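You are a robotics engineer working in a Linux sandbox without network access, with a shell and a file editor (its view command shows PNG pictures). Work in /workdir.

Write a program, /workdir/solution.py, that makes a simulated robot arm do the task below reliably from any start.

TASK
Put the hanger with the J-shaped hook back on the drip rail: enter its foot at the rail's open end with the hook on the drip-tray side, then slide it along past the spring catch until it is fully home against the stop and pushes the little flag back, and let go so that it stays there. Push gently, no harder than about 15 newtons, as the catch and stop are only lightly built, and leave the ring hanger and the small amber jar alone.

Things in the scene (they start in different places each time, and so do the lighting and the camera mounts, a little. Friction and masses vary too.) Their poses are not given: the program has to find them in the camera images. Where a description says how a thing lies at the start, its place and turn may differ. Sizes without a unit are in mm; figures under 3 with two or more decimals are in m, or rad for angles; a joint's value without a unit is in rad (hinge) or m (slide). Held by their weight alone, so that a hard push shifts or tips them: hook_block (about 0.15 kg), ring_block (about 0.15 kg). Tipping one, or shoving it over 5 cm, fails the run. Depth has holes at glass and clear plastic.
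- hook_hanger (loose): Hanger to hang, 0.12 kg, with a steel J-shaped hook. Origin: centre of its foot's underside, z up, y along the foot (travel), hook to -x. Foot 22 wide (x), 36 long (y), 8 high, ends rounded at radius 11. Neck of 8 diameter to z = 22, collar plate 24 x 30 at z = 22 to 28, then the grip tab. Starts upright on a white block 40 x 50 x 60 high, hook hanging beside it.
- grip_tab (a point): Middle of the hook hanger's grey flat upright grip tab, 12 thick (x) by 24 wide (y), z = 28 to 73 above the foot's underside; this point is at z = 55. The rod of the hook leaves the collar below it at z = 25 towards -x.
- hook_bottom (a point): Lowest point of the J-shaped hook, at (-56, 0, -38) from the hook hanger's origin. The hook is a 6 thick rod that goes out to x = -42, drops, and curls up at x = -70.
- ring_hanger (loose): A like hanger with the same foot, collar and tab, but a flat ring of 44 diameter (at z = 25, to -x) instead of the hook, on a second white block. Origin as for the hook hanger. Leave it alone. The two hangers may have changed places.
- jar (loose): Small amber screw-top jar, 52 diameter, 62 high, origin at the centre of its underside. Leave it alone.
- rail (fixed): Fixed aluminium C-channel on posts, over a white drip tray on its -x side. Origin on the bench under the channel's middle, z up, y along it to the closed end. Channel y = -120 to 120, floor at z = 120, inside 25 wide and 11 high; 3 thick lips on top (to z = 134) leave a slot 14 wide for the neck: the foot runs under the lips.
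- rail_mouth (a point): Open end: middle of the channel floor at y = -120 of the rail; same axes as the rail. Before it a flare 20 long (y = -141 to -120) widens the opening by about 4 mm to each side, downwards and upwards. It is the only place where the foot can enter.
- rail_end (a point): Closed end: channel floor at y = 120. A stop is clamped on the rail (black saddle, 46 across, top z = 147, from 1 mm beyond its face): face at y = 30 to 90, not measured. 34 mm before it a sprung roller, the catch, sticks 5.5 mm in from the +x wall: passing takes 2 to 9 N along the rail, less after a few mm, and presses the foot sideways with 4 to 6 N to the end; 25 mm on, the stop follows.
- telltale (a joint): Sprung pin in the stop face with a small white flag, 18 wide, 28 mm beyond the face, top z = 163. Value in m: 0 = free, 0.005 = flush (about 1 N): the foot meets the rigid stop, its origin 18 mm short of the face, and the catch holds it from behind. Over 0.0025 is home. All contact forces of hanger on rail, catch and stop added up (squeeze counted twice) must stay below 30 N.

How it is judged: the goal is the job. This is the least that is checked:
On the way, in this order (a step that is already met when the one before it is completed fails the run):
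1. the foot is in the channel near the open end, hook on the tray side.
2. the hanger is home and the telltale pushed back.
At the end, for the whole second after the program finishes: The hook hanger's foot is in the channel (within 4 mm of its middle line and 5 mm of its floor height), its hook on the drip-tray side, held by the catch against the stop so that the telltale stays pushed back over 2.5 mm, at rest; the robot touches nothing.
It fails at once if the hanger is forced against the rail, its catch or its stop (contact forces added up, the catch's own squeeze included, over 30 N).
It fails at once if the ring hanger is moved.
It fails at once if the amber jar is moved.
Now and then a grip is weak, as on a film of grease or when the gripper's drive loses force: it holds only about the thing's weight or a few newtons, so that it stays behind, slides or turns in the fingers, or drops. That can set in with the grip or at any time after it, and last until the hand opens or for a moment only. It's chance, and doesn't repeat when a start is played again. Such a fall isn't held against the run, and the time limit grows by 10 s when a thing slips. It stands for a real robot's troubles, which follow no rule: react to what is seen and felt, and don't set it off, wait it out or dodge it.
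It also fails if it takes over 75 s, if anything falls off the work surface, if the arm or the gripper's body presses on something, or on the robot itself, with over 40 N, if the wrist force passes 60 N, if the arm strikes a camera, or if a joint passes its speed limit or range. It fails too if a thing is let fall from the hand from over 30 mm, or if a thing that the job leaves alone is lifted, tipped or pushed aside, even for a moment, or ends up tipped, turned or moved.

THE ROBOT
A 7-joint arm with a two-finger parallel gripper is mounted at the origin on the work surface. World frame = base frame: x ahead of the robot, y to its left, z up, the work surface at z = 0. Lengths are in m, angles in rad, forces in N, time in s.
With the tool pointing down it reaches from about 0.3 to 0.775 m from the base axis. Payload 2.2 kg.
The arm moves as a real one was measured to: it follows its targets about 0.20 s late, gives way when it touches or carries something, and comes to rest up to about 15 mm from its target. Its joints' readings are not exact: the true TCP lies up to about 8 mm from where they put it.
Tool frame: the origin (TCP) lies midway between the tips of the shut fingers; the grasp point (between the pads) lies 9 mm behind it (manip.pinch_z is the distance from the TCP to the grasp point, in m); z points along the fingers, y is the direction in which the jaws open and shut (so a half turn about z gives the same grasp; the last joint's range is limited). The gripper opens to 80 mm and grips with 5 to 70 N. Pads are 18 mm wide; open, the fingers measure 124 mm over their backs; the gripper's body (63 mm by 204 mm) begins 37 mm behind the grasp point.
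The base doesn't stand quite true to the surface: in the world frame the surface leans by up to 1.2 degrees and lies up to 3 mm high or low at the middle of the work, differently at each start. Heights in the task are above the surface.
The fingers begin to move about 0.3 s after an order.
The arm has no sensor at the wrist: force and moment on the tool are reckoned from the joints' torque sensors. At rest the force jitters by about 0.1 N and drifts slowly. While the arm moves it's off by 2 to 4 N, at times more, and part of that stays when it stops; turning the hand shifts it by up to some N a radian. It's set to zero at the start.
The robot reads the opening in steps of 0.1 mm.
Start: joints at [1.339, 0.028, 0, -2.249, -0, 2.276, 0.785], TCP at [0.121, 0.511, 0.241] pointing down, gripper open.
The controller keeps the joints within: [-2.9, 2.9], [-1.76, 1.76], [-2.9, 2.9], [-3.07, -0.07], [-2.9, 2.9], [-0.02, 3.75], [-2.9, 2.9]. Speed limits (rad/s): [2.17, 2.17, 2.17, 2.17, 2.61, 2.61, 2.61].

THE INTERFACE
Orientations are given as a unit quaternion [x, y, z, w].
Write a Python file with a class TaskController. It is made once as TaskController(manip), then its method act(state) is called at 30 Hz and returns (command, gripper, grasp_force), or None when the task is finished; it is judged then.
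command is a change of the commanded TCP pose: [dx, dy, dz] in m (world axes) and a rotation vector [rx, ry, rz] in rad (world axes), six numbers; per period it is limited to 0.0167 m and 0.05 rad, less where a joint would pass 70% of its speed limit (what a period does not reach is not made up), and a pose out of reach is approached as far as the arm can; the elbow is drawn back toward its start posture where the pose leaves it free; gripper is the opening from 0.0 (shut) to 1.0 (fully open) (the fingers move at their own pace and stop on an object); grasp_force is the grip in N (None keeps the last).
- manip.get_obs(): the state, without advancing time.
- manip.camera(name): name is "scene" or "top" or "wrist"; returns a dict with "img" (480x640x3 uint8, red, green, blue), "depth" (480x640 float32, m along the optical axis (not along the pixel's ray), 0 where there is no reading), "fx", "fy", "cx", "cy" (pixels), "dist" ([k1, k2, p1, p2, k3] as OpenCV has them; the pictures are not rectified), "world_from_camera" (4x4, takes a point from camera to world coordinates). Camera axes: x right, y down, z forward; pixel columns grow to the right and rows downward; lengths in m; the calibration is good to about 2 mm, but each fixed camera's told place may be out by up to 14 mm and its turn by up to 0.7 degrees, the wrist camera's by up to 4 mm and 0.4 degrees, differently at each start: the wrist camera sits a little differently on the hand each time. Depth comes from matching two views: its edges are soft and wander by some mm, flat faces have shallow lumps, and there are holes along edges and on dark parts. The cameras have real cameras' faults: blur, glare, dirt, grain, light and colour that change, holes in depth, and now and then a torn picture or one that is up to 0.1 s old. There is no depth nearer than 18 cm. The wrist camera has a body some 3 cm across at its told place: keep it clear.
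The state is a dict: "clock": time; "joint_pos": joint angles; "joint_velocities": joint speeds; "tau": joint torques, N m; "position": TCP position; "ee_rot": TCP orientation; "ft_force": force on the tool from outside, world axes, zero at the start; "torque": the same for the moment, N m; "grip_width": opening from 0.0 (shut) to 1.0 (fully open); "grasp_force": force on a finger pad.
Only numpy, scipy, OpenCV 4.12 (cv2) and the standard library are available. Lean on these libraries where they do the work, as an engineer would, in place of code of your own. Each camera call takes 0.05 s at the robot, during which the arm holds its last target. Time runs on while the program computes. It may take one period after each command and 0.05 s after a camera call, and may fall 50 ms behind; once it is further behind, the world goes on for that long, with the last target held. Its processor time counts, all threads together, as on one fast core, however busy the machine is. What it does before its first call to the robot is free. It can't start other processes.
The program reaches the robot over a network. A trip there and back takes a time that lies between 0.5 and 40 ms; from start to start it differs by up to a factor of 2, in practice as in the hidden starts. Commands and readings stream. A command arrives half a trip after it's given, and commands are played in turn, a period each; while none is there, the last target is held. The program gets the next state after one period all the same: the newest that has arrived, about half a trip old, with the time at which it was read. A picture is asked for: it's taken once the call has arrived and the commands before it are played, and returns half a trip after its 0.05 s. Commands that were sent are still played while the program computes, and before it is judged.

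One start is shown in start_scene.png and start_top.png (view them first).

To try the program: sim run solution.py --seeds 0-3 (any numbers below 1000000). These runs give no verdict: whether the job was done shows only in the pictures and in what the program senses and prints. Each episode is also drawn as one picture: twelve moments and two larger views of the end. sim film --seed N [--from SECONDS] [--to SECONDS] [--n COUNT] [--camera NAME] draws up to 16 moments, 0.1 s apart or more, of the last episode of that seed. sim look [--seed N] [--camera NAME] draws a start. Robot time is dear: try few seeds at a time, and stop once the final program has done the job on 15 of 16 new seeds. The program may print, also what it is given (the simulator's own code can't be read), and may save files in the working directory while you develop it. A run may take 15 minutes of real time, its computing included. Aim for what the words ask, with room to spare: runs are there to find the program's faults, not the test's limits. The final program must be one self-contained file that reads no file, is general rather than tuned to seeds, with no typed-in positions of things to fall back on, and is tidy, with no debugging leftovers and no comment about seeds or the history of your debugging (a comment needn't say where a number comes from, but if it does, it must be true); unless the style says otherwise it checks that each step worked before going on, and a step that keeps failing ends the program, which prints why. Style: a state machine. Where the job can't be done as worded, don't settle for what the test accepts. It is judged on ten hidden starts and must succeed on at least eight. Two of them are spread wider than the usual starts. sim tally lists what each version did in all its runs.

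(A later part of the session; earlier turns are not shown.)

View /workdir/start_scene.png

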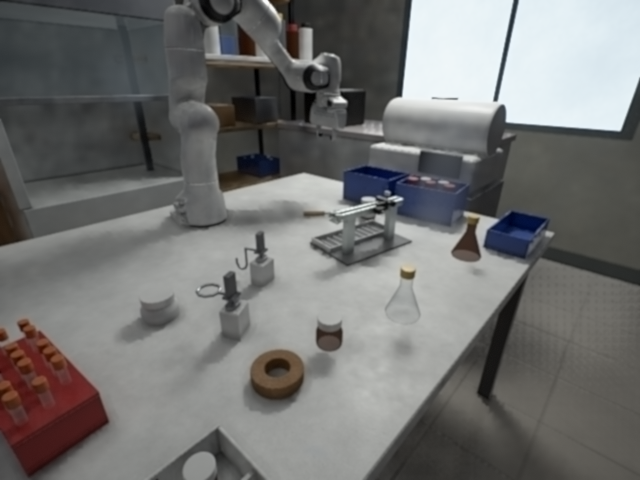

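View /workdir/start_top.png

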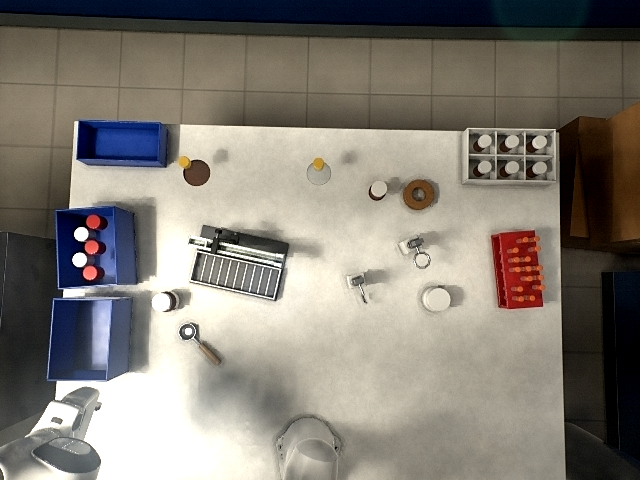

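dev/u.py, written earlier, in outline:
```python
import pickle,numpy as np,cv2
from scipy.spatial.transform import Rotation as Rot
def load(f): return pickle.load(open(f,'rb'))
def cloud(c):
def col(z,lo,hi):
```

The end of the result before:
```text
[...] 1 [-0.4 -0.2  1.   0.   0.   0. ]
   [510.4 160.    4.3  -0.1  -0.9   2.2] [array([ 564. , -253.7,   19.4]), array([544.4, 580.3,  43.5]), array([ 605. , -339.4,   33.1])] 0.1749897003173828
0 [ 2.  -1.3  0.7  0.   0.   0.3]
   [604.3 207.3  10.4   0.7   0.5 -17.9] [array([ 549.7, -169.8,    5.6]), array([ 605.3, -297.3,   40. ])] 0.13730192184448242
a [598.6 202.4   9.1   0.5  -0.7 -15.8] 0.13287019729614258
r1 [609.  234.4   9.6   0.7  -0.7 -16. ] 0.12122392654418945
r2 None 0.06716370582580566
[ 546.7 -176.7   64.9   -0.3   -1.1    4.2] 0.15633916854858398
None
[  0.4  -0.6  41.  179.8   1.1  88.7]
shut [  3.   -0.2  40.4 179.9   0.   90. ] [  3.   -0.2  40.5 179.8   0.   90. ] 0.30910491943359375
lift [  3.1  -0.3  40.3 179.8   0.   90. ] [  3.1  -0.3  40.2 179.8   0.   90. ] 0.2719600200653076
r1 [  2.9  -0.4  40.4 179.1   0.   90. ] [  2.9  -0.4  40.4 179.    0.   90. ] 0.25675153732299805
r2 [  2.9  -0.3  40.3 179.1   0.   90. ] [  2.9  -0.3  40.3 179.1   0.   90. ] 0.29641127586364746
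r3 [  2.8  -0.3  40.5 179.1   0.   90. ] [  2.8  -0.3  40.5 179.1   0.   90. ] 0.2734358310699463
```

```bash
cd /workdir; cat > dev/p2.py <<'E'


# ---------------------------------------------------------------- the arm

GRIP_FORCE = 60.0
MAX_OPENING = 80 * MM
TOOL_DOWN = np.array([[0, 1, 0, 0], [1, 0, 0, 0], [0, 0, -1, 0], [0, 0, 0, 1.0]])  # camera towards +y


class Dropped(Exception):
    """The fingers shut on nothing while they should hold the hanger."""


class Arm:
    """Follows a reference pose. A PI loop around the soft arm takes out its friction and sag.

    The motions are generators that yield one command per period.
    """

    LAG_PERIODS = 6
    PROPORTIONAL, INTEGRAL = 1.0, 4.0
    TRIM_LIMIT = np.array([0.03] * 3 + [0.08] * 3)

    def __init__(self, state):
        self.forces = deque(maxlen=4)
        self.poses = deque(maxlen=6)
        self.sense(state)
        self.commanded = self.reference = self.tool
        self.history = deque([self.tool] * self.LAG_PERIODS, maxlen=self.LAG_PERIODS)
        self.trim = np.zeros(6)
        self.opening, self.holding = MAX_OPENING, False

    def sense(self, state):
        self.clock, self.joints = state["clock"], np.array(state["joint_pos"])
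        self.tool = pose(state["position"], Rotation.from_quat(state["ee_rot"]).as_rotvec())
        self.width = state["grip_width"] * MAX_OPENING
        self.squeeze = state["grasp_force"]
        self.poses.append(self.tool)
        self.forces.append(state["ft_force"])
        self.force = np.mean(self.forces, axis=0)

    def send(self, change):
        if self.holding and self.width < 8 * MM:
            raise Dropped
        change = change / max(1, np.linalg.norm(change[:3]) / 0.016, np.linalg.norm(change[3:]) / 0.045)
        self.commanded = displaced(self.commanded, change)
        return change, self.opening / MAX_OPENING, GRIP_FORCE

    def follow(self, reference):
        error = difference(self.history[0], self.tool)
        if np.linalg.norm(difference(reference, self.history[0])[:3]) < 0.08 * self.LAG_PERIODS * DT:
            self.trim = np.clip(self.trim + self.INTEGRAL * DT * error, -self.TRIM_LIMIT, self.TRIM_LIMIT)
        self.reference = reference
        self.history.append(reference)
        return self.send(difference(displaced(reference, self.trim + self.PROPORTIONAL * error), self.commanded))

    def restart(self):
        """Take the present pose as the reference."""
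        self.reference = self.tool
        self.history.extend([self.tool] * self.LAG_PERIODS)
        self.trim = np.clip(difference(self.commanded, self.tool), -self.TRIM_LIMIT / 4, self.TRIM_LIMIT / 4)

    def move(self, goal, speed=0.3, force_limit=np.inf):
        """Straight move; returns False if it was cut short by meeting something."""
        start, resting_force = self.reference, self.force
        change = difference(goal, start)
        distance, turn = np.linalg.norm(change[:3]), np.linalg.norm(change[3:])
        periods = int(max(distance / speed, turn / 0.8, 2.2 * np.sqrt(distance), 0.2) / DT)
        for share in np.arange(1, periods + 1) / periods:
            if np.linalg.norm(self.force - resting_force) > force_limit:
                self.restart()
                return False
            yield self.follow(displaced(start, change * share ** 2 * (3 - 2 * share)))
        return True

    def settle(self, tolerance=1 * MM, timeout=1.5):
        """Close in on the reference; returns the distance that is left."""
        for _ in range(int(timeout / DT)):
            errors = np.array([difference(self.reference, past) for past in self.poses])
            if np.linalg.norm(errors[-3:, :3], axis=1).max() < tolerance and np.linalg.norm(errors[-1, 3:]) < 12 * tolerance:
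                break
            yield self.follow(self.reference)
        return np.linalg.norm(difference(self.reference, self.tool)[:3])

    def hold(self, seconds):
        for _ in range(int(seconds / DT)):
            self.history.append(self.reference)
            yield self.send(np.zeros(6))

    def come_to_rest(self):
        yield from self.settle(5 * MM, 0.6)
        for _ in range(int(1 / DT)):
            yield from self.hold(1.5 * DT)
            drift = difference(self.poses[-1], self.poses[0])
            if np.linalg.norm(drift[:3]) < 0.5 * MM and np.linalg.norm(drift[3:]) < 0.002:
                break

    def open(self, opening):
        self.opening, self.holding = opening, False
        for _ in range(int(1.5 / DT)):
            if self.width > opening - 3 * MM:
                break
            yield from self.hold(1.5 * DT)

    def close(self):
        """Shut the fingers; returns the width at which they stop."""
        self.opening = 0.0
        yield from self.hold(0.55)
        for _ in range(10):
            before = self.width
            yield from self.hold(0.11)
            if before - self.width < 0.2 * MM:
                break
        return self.width


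# ---------------------------------------------------------------- the task

GRASP_HEIGHT = 48 * MM        # grasp point above the foot's underside
GRASP_OPENING = 40 * MM
TRAVEL_HEIGHT = 0.25          # of the TCP: the hook clears everything, the wrist camera has depth
RIDE_Z = FLOOR_Z + 1.5 * MM   # foot midway between the channel's floor and its lips
ENTRY_Y = FLARE_Y - FOOT_HALF_LENGTH - 8 * MM
PARK_Y = MOUTH_Y + 45 * MM
SEAT_FORCE, PUSH_LIMIT = 6.0, 13.0
MAX_VISITS = 5


class Failure(Exception):
    """The job cannot go on."""


def raised(matrix, height):
    """The same pose at another height."""
    return pose((0, 0, height - matrix[2, 3])) @ matrix


class TaskController:
    """State machine: each state is a generator of commands that returns the next state."""

    def __init__(self, manip):
        self.manip = manip
        self.pinch = np.array([0, 0, -abs(manip.pinch_z)])
        self.arm = None
        self.told_mount = self.mount = None
        self.rail = self.face_y = self.free_flag_y = None
        self.candidates = []
        self.hanger = self.grip = None
        self.slipped = False
        self.commands = self.run()

    def act(self, state):
        if self.arm is None:
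            self.arm = Arm(state)
        self.arm.sense(state)
        return next(self.commands, None)

    def run(self):
        state, visits = self.survey, Counter()
        try:
            while state is not None:
                visits[state] += 1
                if visits[state] > MAX_VISITS:
                    raise Failure(f"the step '{state.__name__}' keeps failing")
                self.say(state.__name__)
                try:
                    state = yield from state()
                except Dropped:
                    self.say("the hanger has left the fingers")
                    self.arm.holding = False
                    state = self.search
        except Failure as failure:
            self.say(f"giving up: {failure}")

    def say(self, text):
        print(f"{self.arm.clock:5.1f} s  {text}")

    def look(self):
        """Wrist picture, with the camera's pose corrected."""
        picture = Picture(self.manip.camera("wrist"))
        picture.tool = picture.camera @ inverse(self.told_mount)
        picture.camera = picture.tool @ self.mount
        return picture

    def observe(self, measure):
        """Stand still and apply measure to wrist pictures until one gives a result."""
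        yield from self.arm.come_to_rest()
        for _ in range(3):
            result = measure(self.look())
            yield from self.arm.hold(1.5 * DT)
            if result is not None:
                return result
        return None

    def overhead(self):
        """Overhead picture, its points within the arm's reach, and the work surface's frame."""
        picture = Picture(self.manip.camera("top"))
        points = picture.cloud()
        radius = np.hypot(points[:, 0], points[:, 1])
        points = points[(radius > 0.25) & (radius < 0.85) & (points[:, 0] > 0.15) & (points[:, 2] > -0.05)]
        return picture, points, find_bench(points)

    def tool_on_tab(self, hanger):
        return hanger @ pose((0, 0, GRASP_HEIGHT)) @ TOOL_DOWN @ pose(-self.pinch)

    def tool_in_rail(self, y, give=(0, 0, 0)):
        """Tool pose that puts the held hanger's foot at y on the channel's middle line."""
        return self.rail @ pose(np.add((0, y, RIDE_Z), give)) @ inverse(self.grip)

    def foot_in_rail(self):
        return (inverse(self.rail) @ self.arm.tool @ self.grip)[:3, 3]

    def check_grip(self, picture):
        """Update where the hanger sits in the fingers; returns how far it has slipped, or None."""
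        grip = measure_grip(picture, self.mount, self.grip, self.pinch)
        if grip is None:
            return None
        slip = np.linalg.norm(apply(grip, EDGE_POINTS) - apply(self.grip, EDGE_POINTS), axis=1).max()
        self.grip = grip
        return slip

    # States

    def survey(self):
        """Calibrate the wrist camera on the fingers, and find the rail and the hangers from above."""
        yield from self.arm.hold(0.1)
        wrist = Picture(self.manip.camera("wrist"))
        self.told_mount = inverse(self.arm.tool) @ wrist.camera
        self.mount = calibrate_mount(wrist, self.told_mount)
        picture, points, bench = self.overhead()
        self.rail = spot_rail(points, bench)
        self.candidates = spot_hangers(picture, points, bench)
        return self.survey if self.rail is None or not self.candidates else self.view_rail

    def view_rail(self):
        """Measure the rail and its stop with the wrist camera."""
        def measure(picture):
            if self.mount is None:
                self.mount = calibrate_mount(picture, self.told_mount)
                return None
            points = picture.cloud()
            rail = measure_rail(points, self.rail)
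            stop = None if rail is None else measure_stop(points, rail)
            return None if stop is None else (rail, *stop)

        yield from self.arm.move(self.rail @ pose((0, 0.035, 0.30)) @ TOOL_DOWN)
        seen = yield from self.observe(measure)
        if seen is None:
            return self.view_rail
        self.rail, self.face_y, self.free_flag_y = seen
        return self.view_hanger

    def view_hanger(self):
        """Make sure that the likeliest hanger has the hook, and measure it."""
        guess = self.candidates[0]
        yield from self.arm.move(raised(guess @ TOOL_DOWN, TRAVEL_HEIGHT - 0.015))
        self.hanger = yield from self.observe(lambda p: measure_standing_hanger(p.cloud(max_jump=6 * MM), guess))
        if self.hanger is None:
            self.candidates.append(self.candidates.pop(0))
            return self.view_hanger
        return self.grasp

    def take_tab(self):
        """Come down on the upright hanger's tab and grip it; returns whether that worked."""
        arm, goal = self.arm, self.tool_on_tab(self.hanger)
        arm.opening = GRASP_OPENING
        yield from arm.move(goal @ pose((0, 0, -45 * MM)), 0.15)
        yield from arm.settle(3 * MM, 0.8)
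        if (yield from arm.move(goal, 0.06, force_limit=10)) and (yield from arm.settle()) < 3 * MM:
            width = yield from arm.close()
            arm.holding = abs(width - 2 * TAB[1][0]) < 2 * MM
            self.grip = inverse(goal) @ self.hanger
            self.grip[[0, 2], 3] = (inverse(arm.tool) @ self.hanger)[[0, 2], 3]
            self.slipped = False
        return arm.holding

    def let_go(self):
        """Open the fingers and rise straight up."""
        yield from self.arm.open(GRASP_OPENING)
        self.arm.restart()
        yield from self.arm.move(raised(self.arm.reference, max(self.arm.tool[2, 3] + 0.05, TRAVEL_HEIGHT - 0.015)), 0.15)

    def grasp(self):
        if (yield from self.take_tab()):
            return self.lift
        yield from self.let_go()
        return self.view_hanger

    def lift(self):
        """Lift a little and see that the hanger comes along; if not, set it down again."""
        gripped_at = self.arm.reference
        yield from self.arm.move(pose((0, 0, 15 * MM)) @ gripped_at, 0.06)
        slip = yield from self.observe(self.check_grip)
        if slip is not None and slip < 7 * MM and self.arm.squeeze > GRIP_FORCE / 2:
            return self.carry
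        self.say("the grip is weak")
        yield from self.arm.move(gripped_at, 0.04, force_limit=5)
        yield from self.let_go()
        return self.view_hanger

    def carry(self):
        """Bring the hanger above the rail's open end, and measure both in one picture."""
        def measure(picture):
            rail = measure_rail(picture.cloud(), self.rail, keep_heading=True)
            slip = self.check_grip(picture)
            return None if rail is None or slip is None else (rail, slip)

        arm = self.arm
        yield from arm.move(raised(arm.reference, TRAVEL_HEIGHT - 0.01), 0.2)
        yield from arm.move(raised(self.tool_in_rail(ENTRY_Y), self.rail[2, 3] + TRAVEL_HEIGHT), 0.25)
        seen = yield from self.observe(measure)
        if seen is None:
            return self.carry
        self.rail, slip = seen
        self.slipped |= slip > 4 * MM
        return self.line_up

    def line_up(self):
        """Lower the foot in front of the flare, and check the grip once more."""
        arm = self.arm
        if not (yield from arm.move(self.tool_in_rail(ENTRY_Y), 0.1, force_limit=10)):
            return self.carry
        slip = yield from self.observe(self.check_grip)
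        if slip is None:
            return self.carry
        self.slipped |= slip > 4 * MM
        yield from arm.move(self.tool_in_rail(ENTRY_Y), 0.05)
        return self.enter if (yield from arm.settle()) < 3 * MM else self.line_up

    def slide(self, goal_y, speed, force_limit):
        """Move the foot along the channel, yielding sideways and in height.

        Returns True at goal_y and False once the push reaches force_limit.
        """
        arm = self.arm
        y = (inverse(self.rail) @ arm.reference @ self.grip)[1, 3]
        while self.foot_in_rail()[1] < goal_y - speed * arm.LAG_PERIODS * DT:
            force = (arm.force - self.free_force) @ self.rail[:3, :3]
            if -force[1] > force_limit or y - self.foot_in_rail()[1] > 25 * MM:
                return False
            across = (force - np.clip(force, -2, 2)) * [1, 0, 1]
            self.give = np.clip(self.give + 2 * MM * DT * across, -6 * MM, 6 * MM)
            y += speed * DT
            yield arm.follow(self.tool_in_rail(y, self.give))
        return True

    def ease_off(self, distance):
        """Stop pushing and draw back by the distance."""
        self.arm.restart()
        yield from self.arm.move(self.tool_in_rail(self.foot_in_rail()[1] - distance, self.give), 0.04)

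    def enter(self):
        """Slide the foot through the flare into the channel."""
        self.free_force, self.give = self.arm.force, np.zeros(3)
        if (yield from self.slide(MOUTH_Y + 15 * MM, 0.03, 7)) and (yield from self.slide(PARK_Y, 0.05, 8)):
            return self.release if self.slipped else self.push_home
        self.say("the foot sticks at the mouth")
        yield from self.ease_off(self.foot_in_rail()[1] - ENTRY_Y)
        yield from self.arm.settle(3 * MM)
        return self.carry

    def push_home(self):
        """Slide up to the catch, press past it, and stop when the rigid stop is felt."""
        home_y = self.face_y - FOOT_HALF_LENGTH
        if (yield from self.slide(home_y - 40 * MM, 0.06, 9)) and (yield from self.slide(home_y - 6 * MM, 0.014, PUSH_LIMIT)):
            if (yield from self.slide(home_y + 7 * MM, 0.008, SEAT_FORCE)):
                self.say("the stop was not felt")
        else:
            self.say("the hanger sticks short of the stop")
        yield from self.ease_off(0)
        return self.release

    def release(self):
        self.hanger = self.arm.tool @ self.grip
        yield from self.let_go()
        return self.inspect

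    def inspect(self):
        """See where in the channel the hanger is, and whether the flag is pushed back."""
        def measure(picture):
            points = picture.cloud()
            local = apply(inverse(self.rail), points)
            top = local[(np.abs(local[:, 0]) < 20 * MM) & (np.abs(local[:, 2] - FLOOR_Z - TAB_TOP) < 6 * MM)]
            if len(top) < 50:
                return None
            guess = self.rail @ pose((*np.median(top[:, :2], axis=0), FLOOR_Z))
            hanger = fit_hanger(points[(local[:, 2] > SADDLE_Z + 6 * MM) | (local[:, 0] < -28 * MM)], guess, 0.05)
            return None if hanger is None else (hanger, measure_stop(points, self.rail))

        y = (inverse(self.rail) @ self.hanger)[1, 3]
        yield from self.arm.move(self.rail @ pose((0, y + 0.03, 0.28)) @ TOOL_DOWN, 0.15)
        seen = yield from self.observe(measure)
        if seen is None:
            return self.search
        hanger, stop = seen
        x, y, z = apply(inverse(self.rail) @ hanger, (0, 0, GRASP_HEIGHT)) - [0, 0, GRASP_HEIGHT]
        if stop is not None:
            gap = stop[0] - FOOT_HALF_LENGTH - y
            pushed = (stop[1] - stop[0]) - (self.free_flag_y - self.face_y)
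            self.say(f"foot {gap / MM:.1f} mm short of the stop, flag pushed back {pushed / MM:.1f} mm")
            if gap < 3 * MM:
                self.say("the hanger is home")
                return None
        self.hanger = self.rail @ pose((x, y, z))
        return self.regrip

    def regrip(self):
        """Take hold of the hanger where it stands in the channel."""
        if not (yield from self.take_tab()):
            yield from self.let_go()
            return self.inspect
        self.free_force, self.give = self.arm.force, np.zeros(3)
        return self.push_home

    def search(self):
        yield from self.let_go()
        raise Failure("lost")
E
cat > dev/wrap.py <<'E'


# ---- development logging
import pickle as _pk, time as _tm, os as _os
_Base=TaskController
class _M:
    def __init__(s,m,o): s.m=m; s.o=o; s.pinch_z=m.pinch_z
    def camera(s,n):
        c=s.m.camera(n); s.o.pics.append((n,s.o.name,s.o.arm.clock,c,dict(s.o.snap()))); return c
    def get_obs(s): return s.m.get_obs()
class TaskController(_Base):
    def __init__(s,m):
        s.pics=[];s.log=[];s.name='';s.ev=[]
        super().__init__(_M(m,s))
    def snap(s): return {k:v for k,v in s.__dict__.items() if isinstance(v,(np.ndarray,float))}
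    def say(s,t):
        super().say(t); s.ev.append((s.arm.clock,t))
        if ' ' not in t: s.name=t
    def dump(s):
        fn='/workdir/data/run_%d.pkl'%int(_tm.time()*100%1e8)
        _pk.dump((s.log,s.pics,s.ev),open(fn,'wb'));print(fn)
    def act(s,st):
        try: r=super().act(st)
        except Exception:
            s.dump(); raise
        s.log.append(dict(st,cmd=s.arm.commanded,ref=s.arm.reference,name=s.name,**s.snap()))
        if r is None or st['clock']>83: s.dump(); return None
        return r
E
cat > dev/b.sh <<'E'
cat dev/p1.py dev/p2.py > solution.py; cat solution.py dev/wrap.py $1 > dev/logged.py
E
sh dev/b.sh; sim run dev/logged.py --seeds 0-1
```

```text
seed 0: ran (37.63 s, 1.58 s of it while the program computed)
  peaks (forces smoothed over 0.04 s; joint_speed as a share of its limit): {'wrist_N': 7.52, 'joint_speed': 0.45}
  printed:
      0.0 s  survey
      0.1 s  view_rail
      3.6 s  view_hanger
      6.4 s  grasp
     10.9 s  lift
     12.1 s  carry
     15.5 s  carry
     17.8 s  carry
     20.0 s  carry
     22.0 s  line_up
     24.9 s  enter
     27.5 s  push_home
     33.1 s  release
     34.3 s  inspect
     36.3 s  foot -19.2 mm short of the stop, flag pushed back 25.2 mm
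     36.3 s  the hanger is home
    /workdir/data/run_21841286.pkl
seed 1: ran (48.34 s, 1.46 s of it while the program computed)
  peaks (forces smoothed over 0.04 s; joint_speed as a share of its limit): {'wrist_N': 8.38, 'joint_speed': 0.53}
  printed:
      0.0 s  survey
      0.1 s  view_rail
      2.8 s  view_hanger
      5.9 s  grasp
     10.4 s  view_hanger
     11.8 s  grasp
     15.6 s  lift
     16.6 s  the grip is weak
     18.3 s  view_hanger
     19.9 s  grasp
     24.1 s  lift
     25.4 s  carry
     29.0 s  carry
     31.3 s  carry
     33.2 s  line_up
     35.6 s  enter
     38.2 s  push_home
     43.8 s  release
     45.0 s  inspect
     47.0 s  foot -20.5 mm short of the stop, flag pushed back 26.3 mm
     47.0 s  the hanger is home
    /workdir/data/run_21846463.pkl
seed 0 drawn, picture: /workdir/pics/film_11_0.png
seed 1 drawn, picture: /workdir/pics/film_11_1.png
2 run
```

View /workdir/pics/film_11_1.png

```bash
cd /workdir; cat > dev/pl.py <<'E'
import sys;sys.path.insert(0,'/workdir')
from u import *
from solution import *
log,pics,ev=load(sys.argv[1]);t0,t1=float(sys.argv[2]),float(sys.argv[3])
log=[l for l in log if t0<=l['clock']<=t1]
g=lambda k:np.array([l[k] for l in log]);t=g('clock')
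T=[pose(l['position'],Rot.from_quat(l['ee_rot']).as_rotvec()) for l in log]
rail=log[-1]['rail'];R=rail[:3,:3]
e=np.array([difference(a,l['ref']) for a,l in zip(T,log)]);c=np.array([difference(l['cmd'],a) for a,l in zip(T,log)])
F=g('ft_force')@R;M=g('torque')@R
P=[('tool-ref mm',np.clip(e[:,:3]@R*1e3,-10,10)),('cmd-tool mm',np.clip(c[:,:3]@R*1e3,-40,40)),('rot err',np.clip(np.degrees(e[:,3:]@R),-3,3)),('F',F),('M',M)]
if 'grip' in log[0]:
    ft=np.array([(inverse(rail)@a@l['grip'])[:3,3] for a,l in zip(T,log)])*1e3
    P+=[('foot x,z-120',np.clip(ft[:,[0,2]]-[0,120],-8,8)),('y-home',np.clip(ft[:,1]-log[-1]['face_y']*1e3+18,-50,20))]
plot(t,P,h=230)
E
cat > dev/pics.py <<'E'
import sys;sys.path.insert(0,'/workdir')
from u import *
log,pics,ev=load(sys.argv[1])
im=[]
for i,(n,name,t,c,s) in enumerate(pics):
    print(i,n,name,round(t,1),end=' | ')
    if str(i) in sys.argv[2:]:
        a=c['img'][...,::-1].copy();cv2.putText(a,f'{i} {name} {t:.1f}',(5,20),0,.7,(0,0,255),2);im+=[a,col(cloud(c)[...,2],0,.2)]
while len(im)%4: im.append(im[0]*0)
if im: cv2.imwrite('m2.png',np.vstack([np.hstack(im[i:i+4]) for i in range(0,len(im),4)]))
E
python3 dev/pl.py data/run_21846463.pkl 33 45; python3 dev/pics.py data/run_21846463.pkl;echo; python3 dev/pics.py data/run_21841286.pkl
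```

View /workdir/m.png

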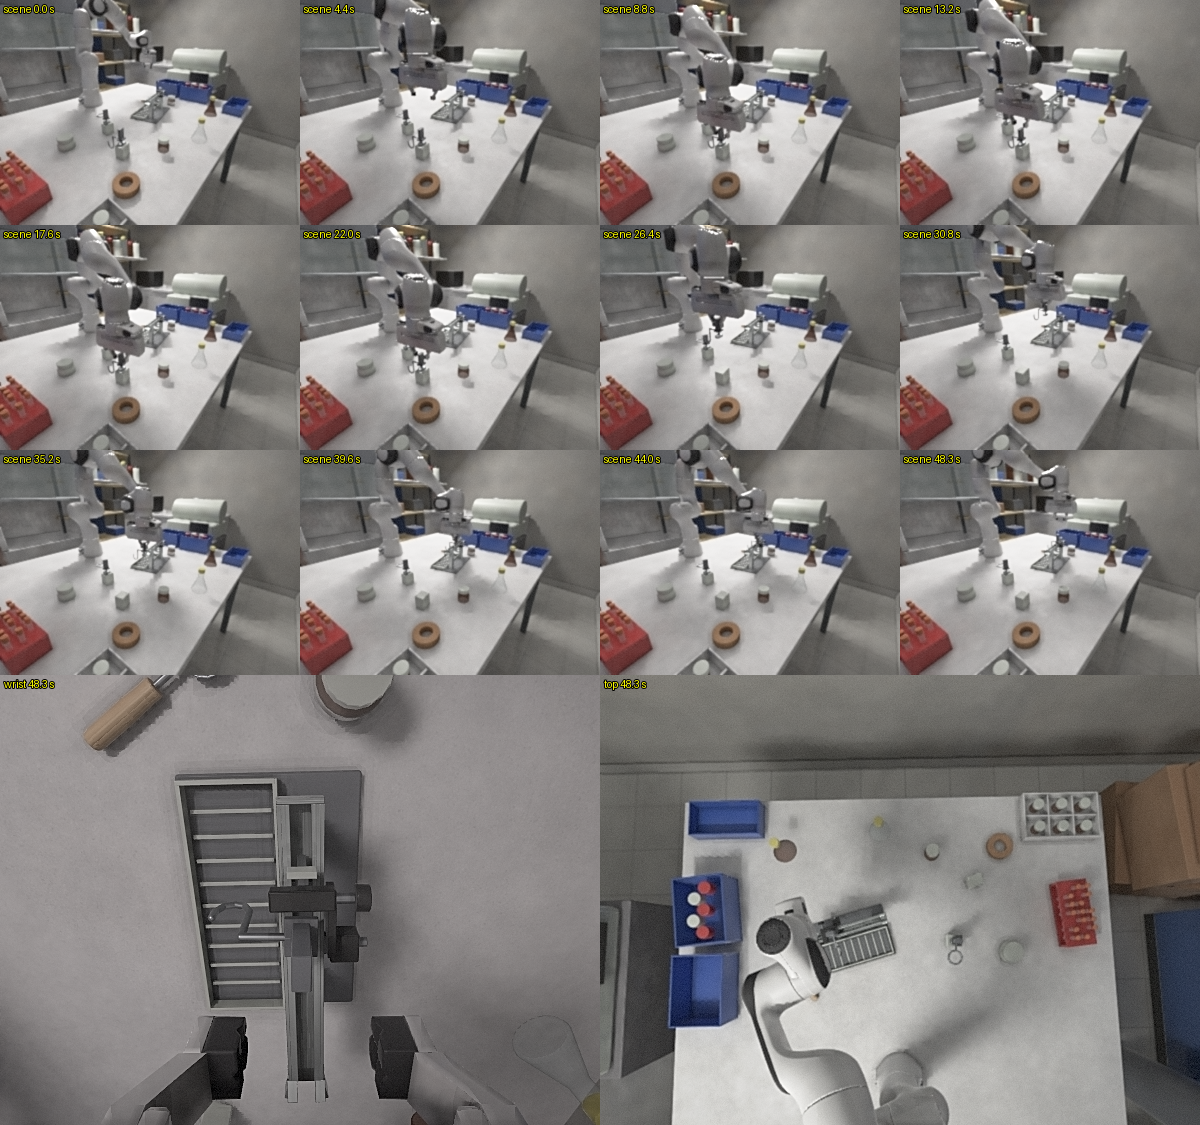

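```text
0 wrist survey 0.1 | 1 top survey 0.1 | 2 wrist view_rail 2.6 | 3 wrist view_hanger 5.7 | 4 wrist view_hanger 11.7 | 5 wrist lift 16.5 | 6 wrist view_hanger 19.7 | 7 wrist lift 25.3 | 8 wrist carry 28.4 | 9 wrist carry 28.6 | 10 wrist carry 28.8 | 11 wrist carry 30.6 | 12 wrist carry 30.9 | 13 wrist carry 31.1 | 14 wrist carry 32.9 | 15 wrist line_up 34.7 | 16 wrist inspect 46.6 | 
0 wrist survey 0.1 | 1 top survey 0.1 | 2 wrist view_rail 3.5 | 3 wrist view_hanger 6.2 | 4 wrist lift 12.0 | 5 wrist carry 14.7 | 6 wrist carry 14.9 | 7 wrist carry 15.2 | 8 wrist carry 17.3 | 9 wrist carry 17.4 | 10 wrist carry 17.6 | 11 wrist carry 19.4 | 12 wrist carry 19.6 | 13 wrist carry 19.8 | 14 wrist carry 21.6 | 15 wrist carry 21.8 | 16 wrist line_up 23.4 | 17 wrist inspect 36.0 |
```

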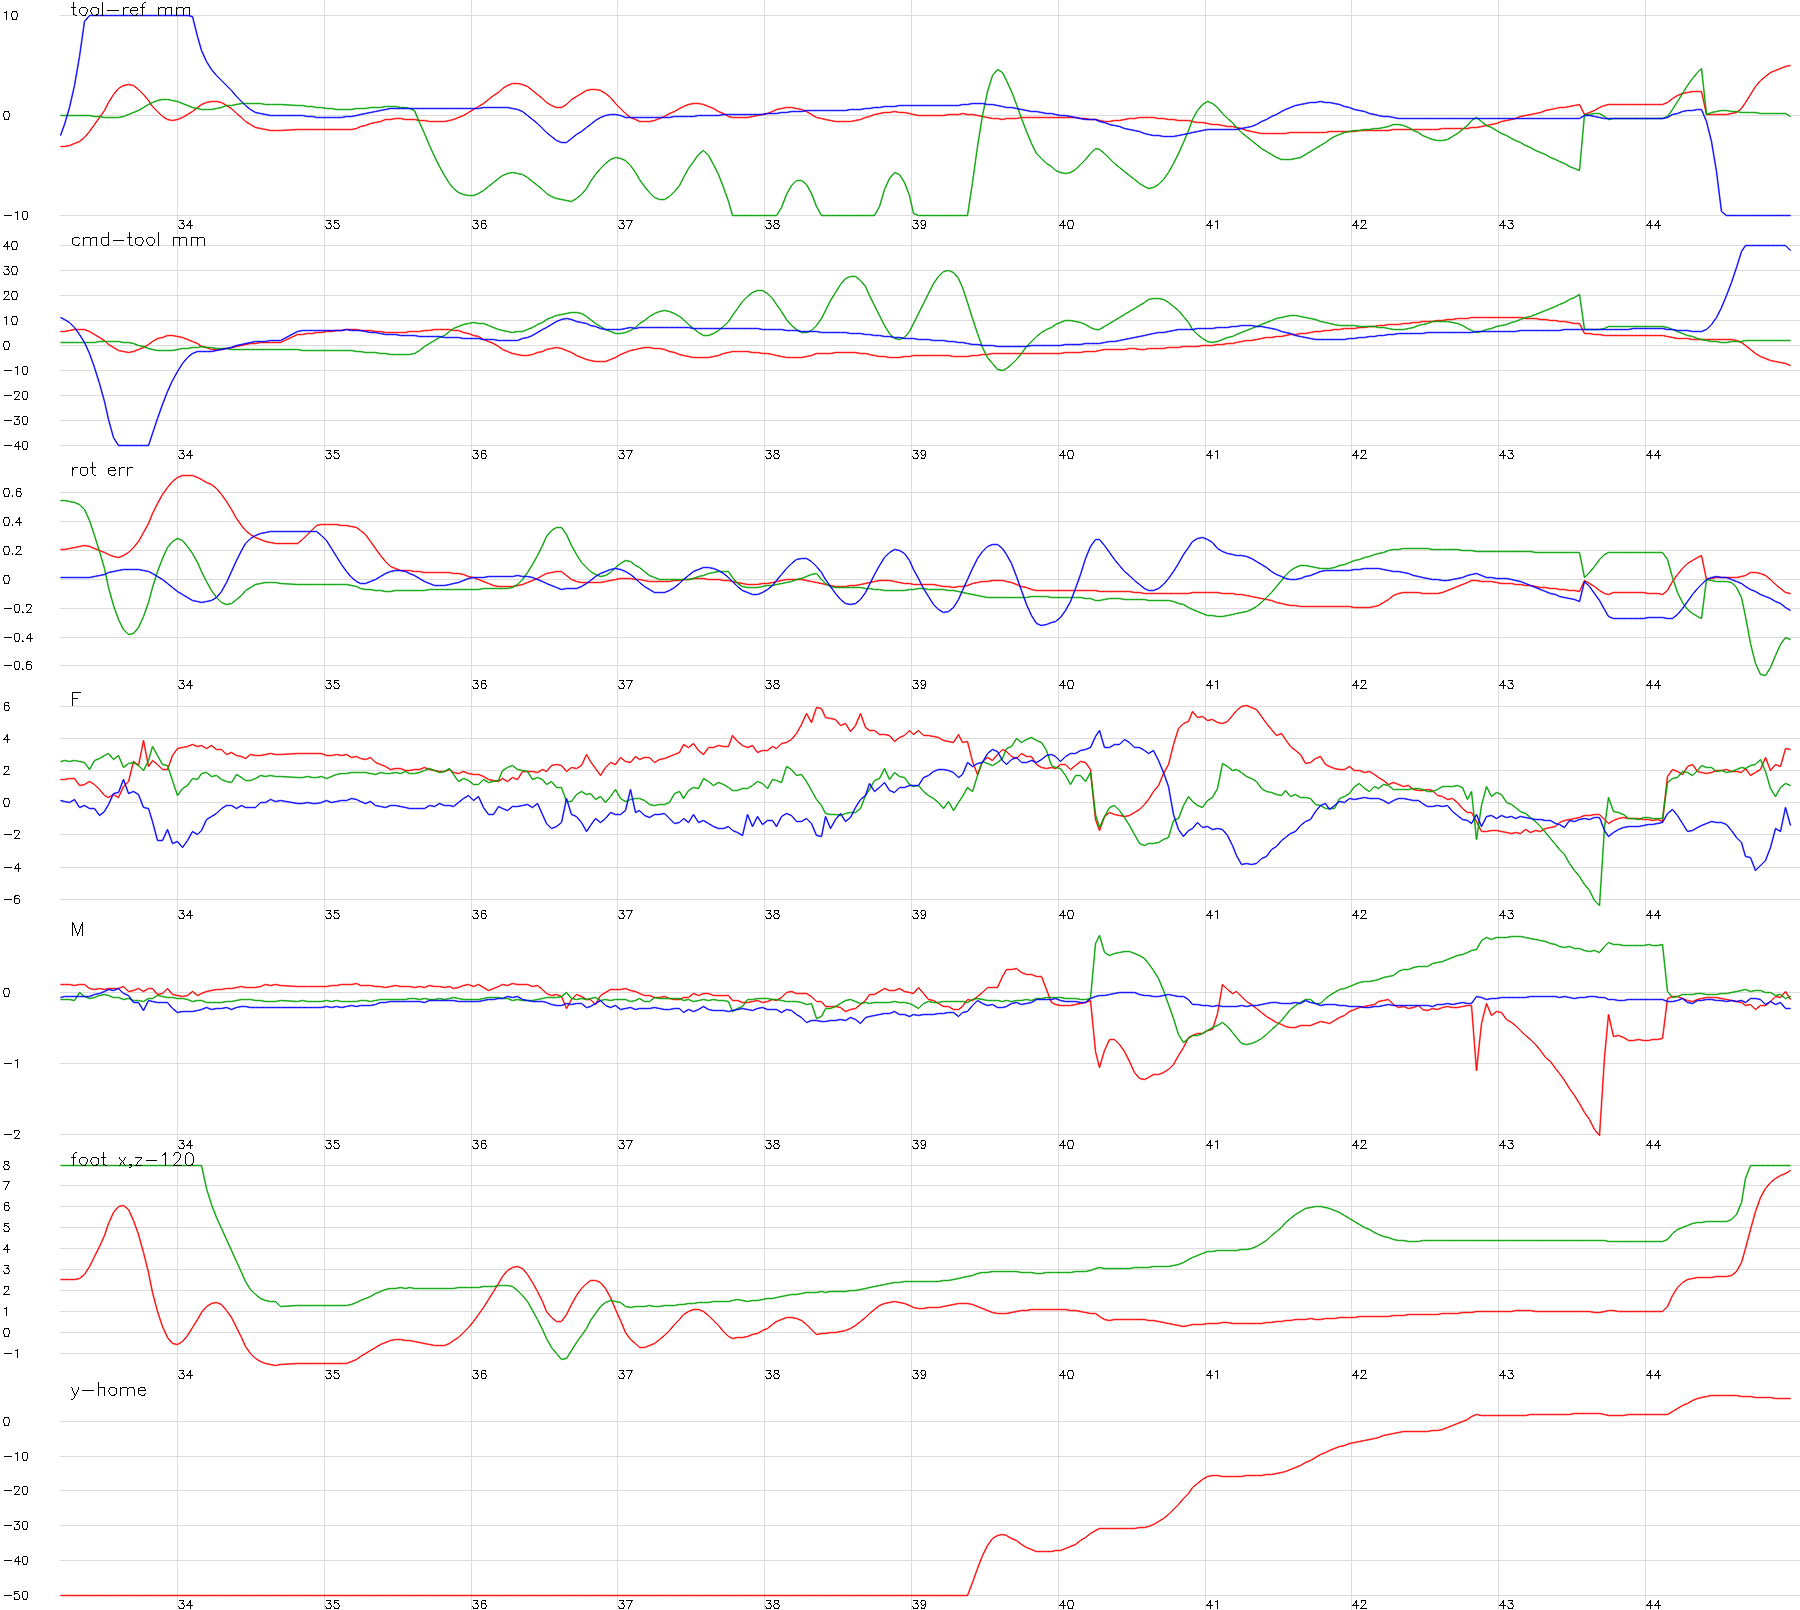

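```bash
cd /workdir; python3 dev/pics.py data/run_21846463.pkl 2 5 7 8 14 16 >/dev/null; python3 dev/pl.py data/run_21846463.pkl 5.9 25
```

View /workdir/m2.png

View /workdir/m.png

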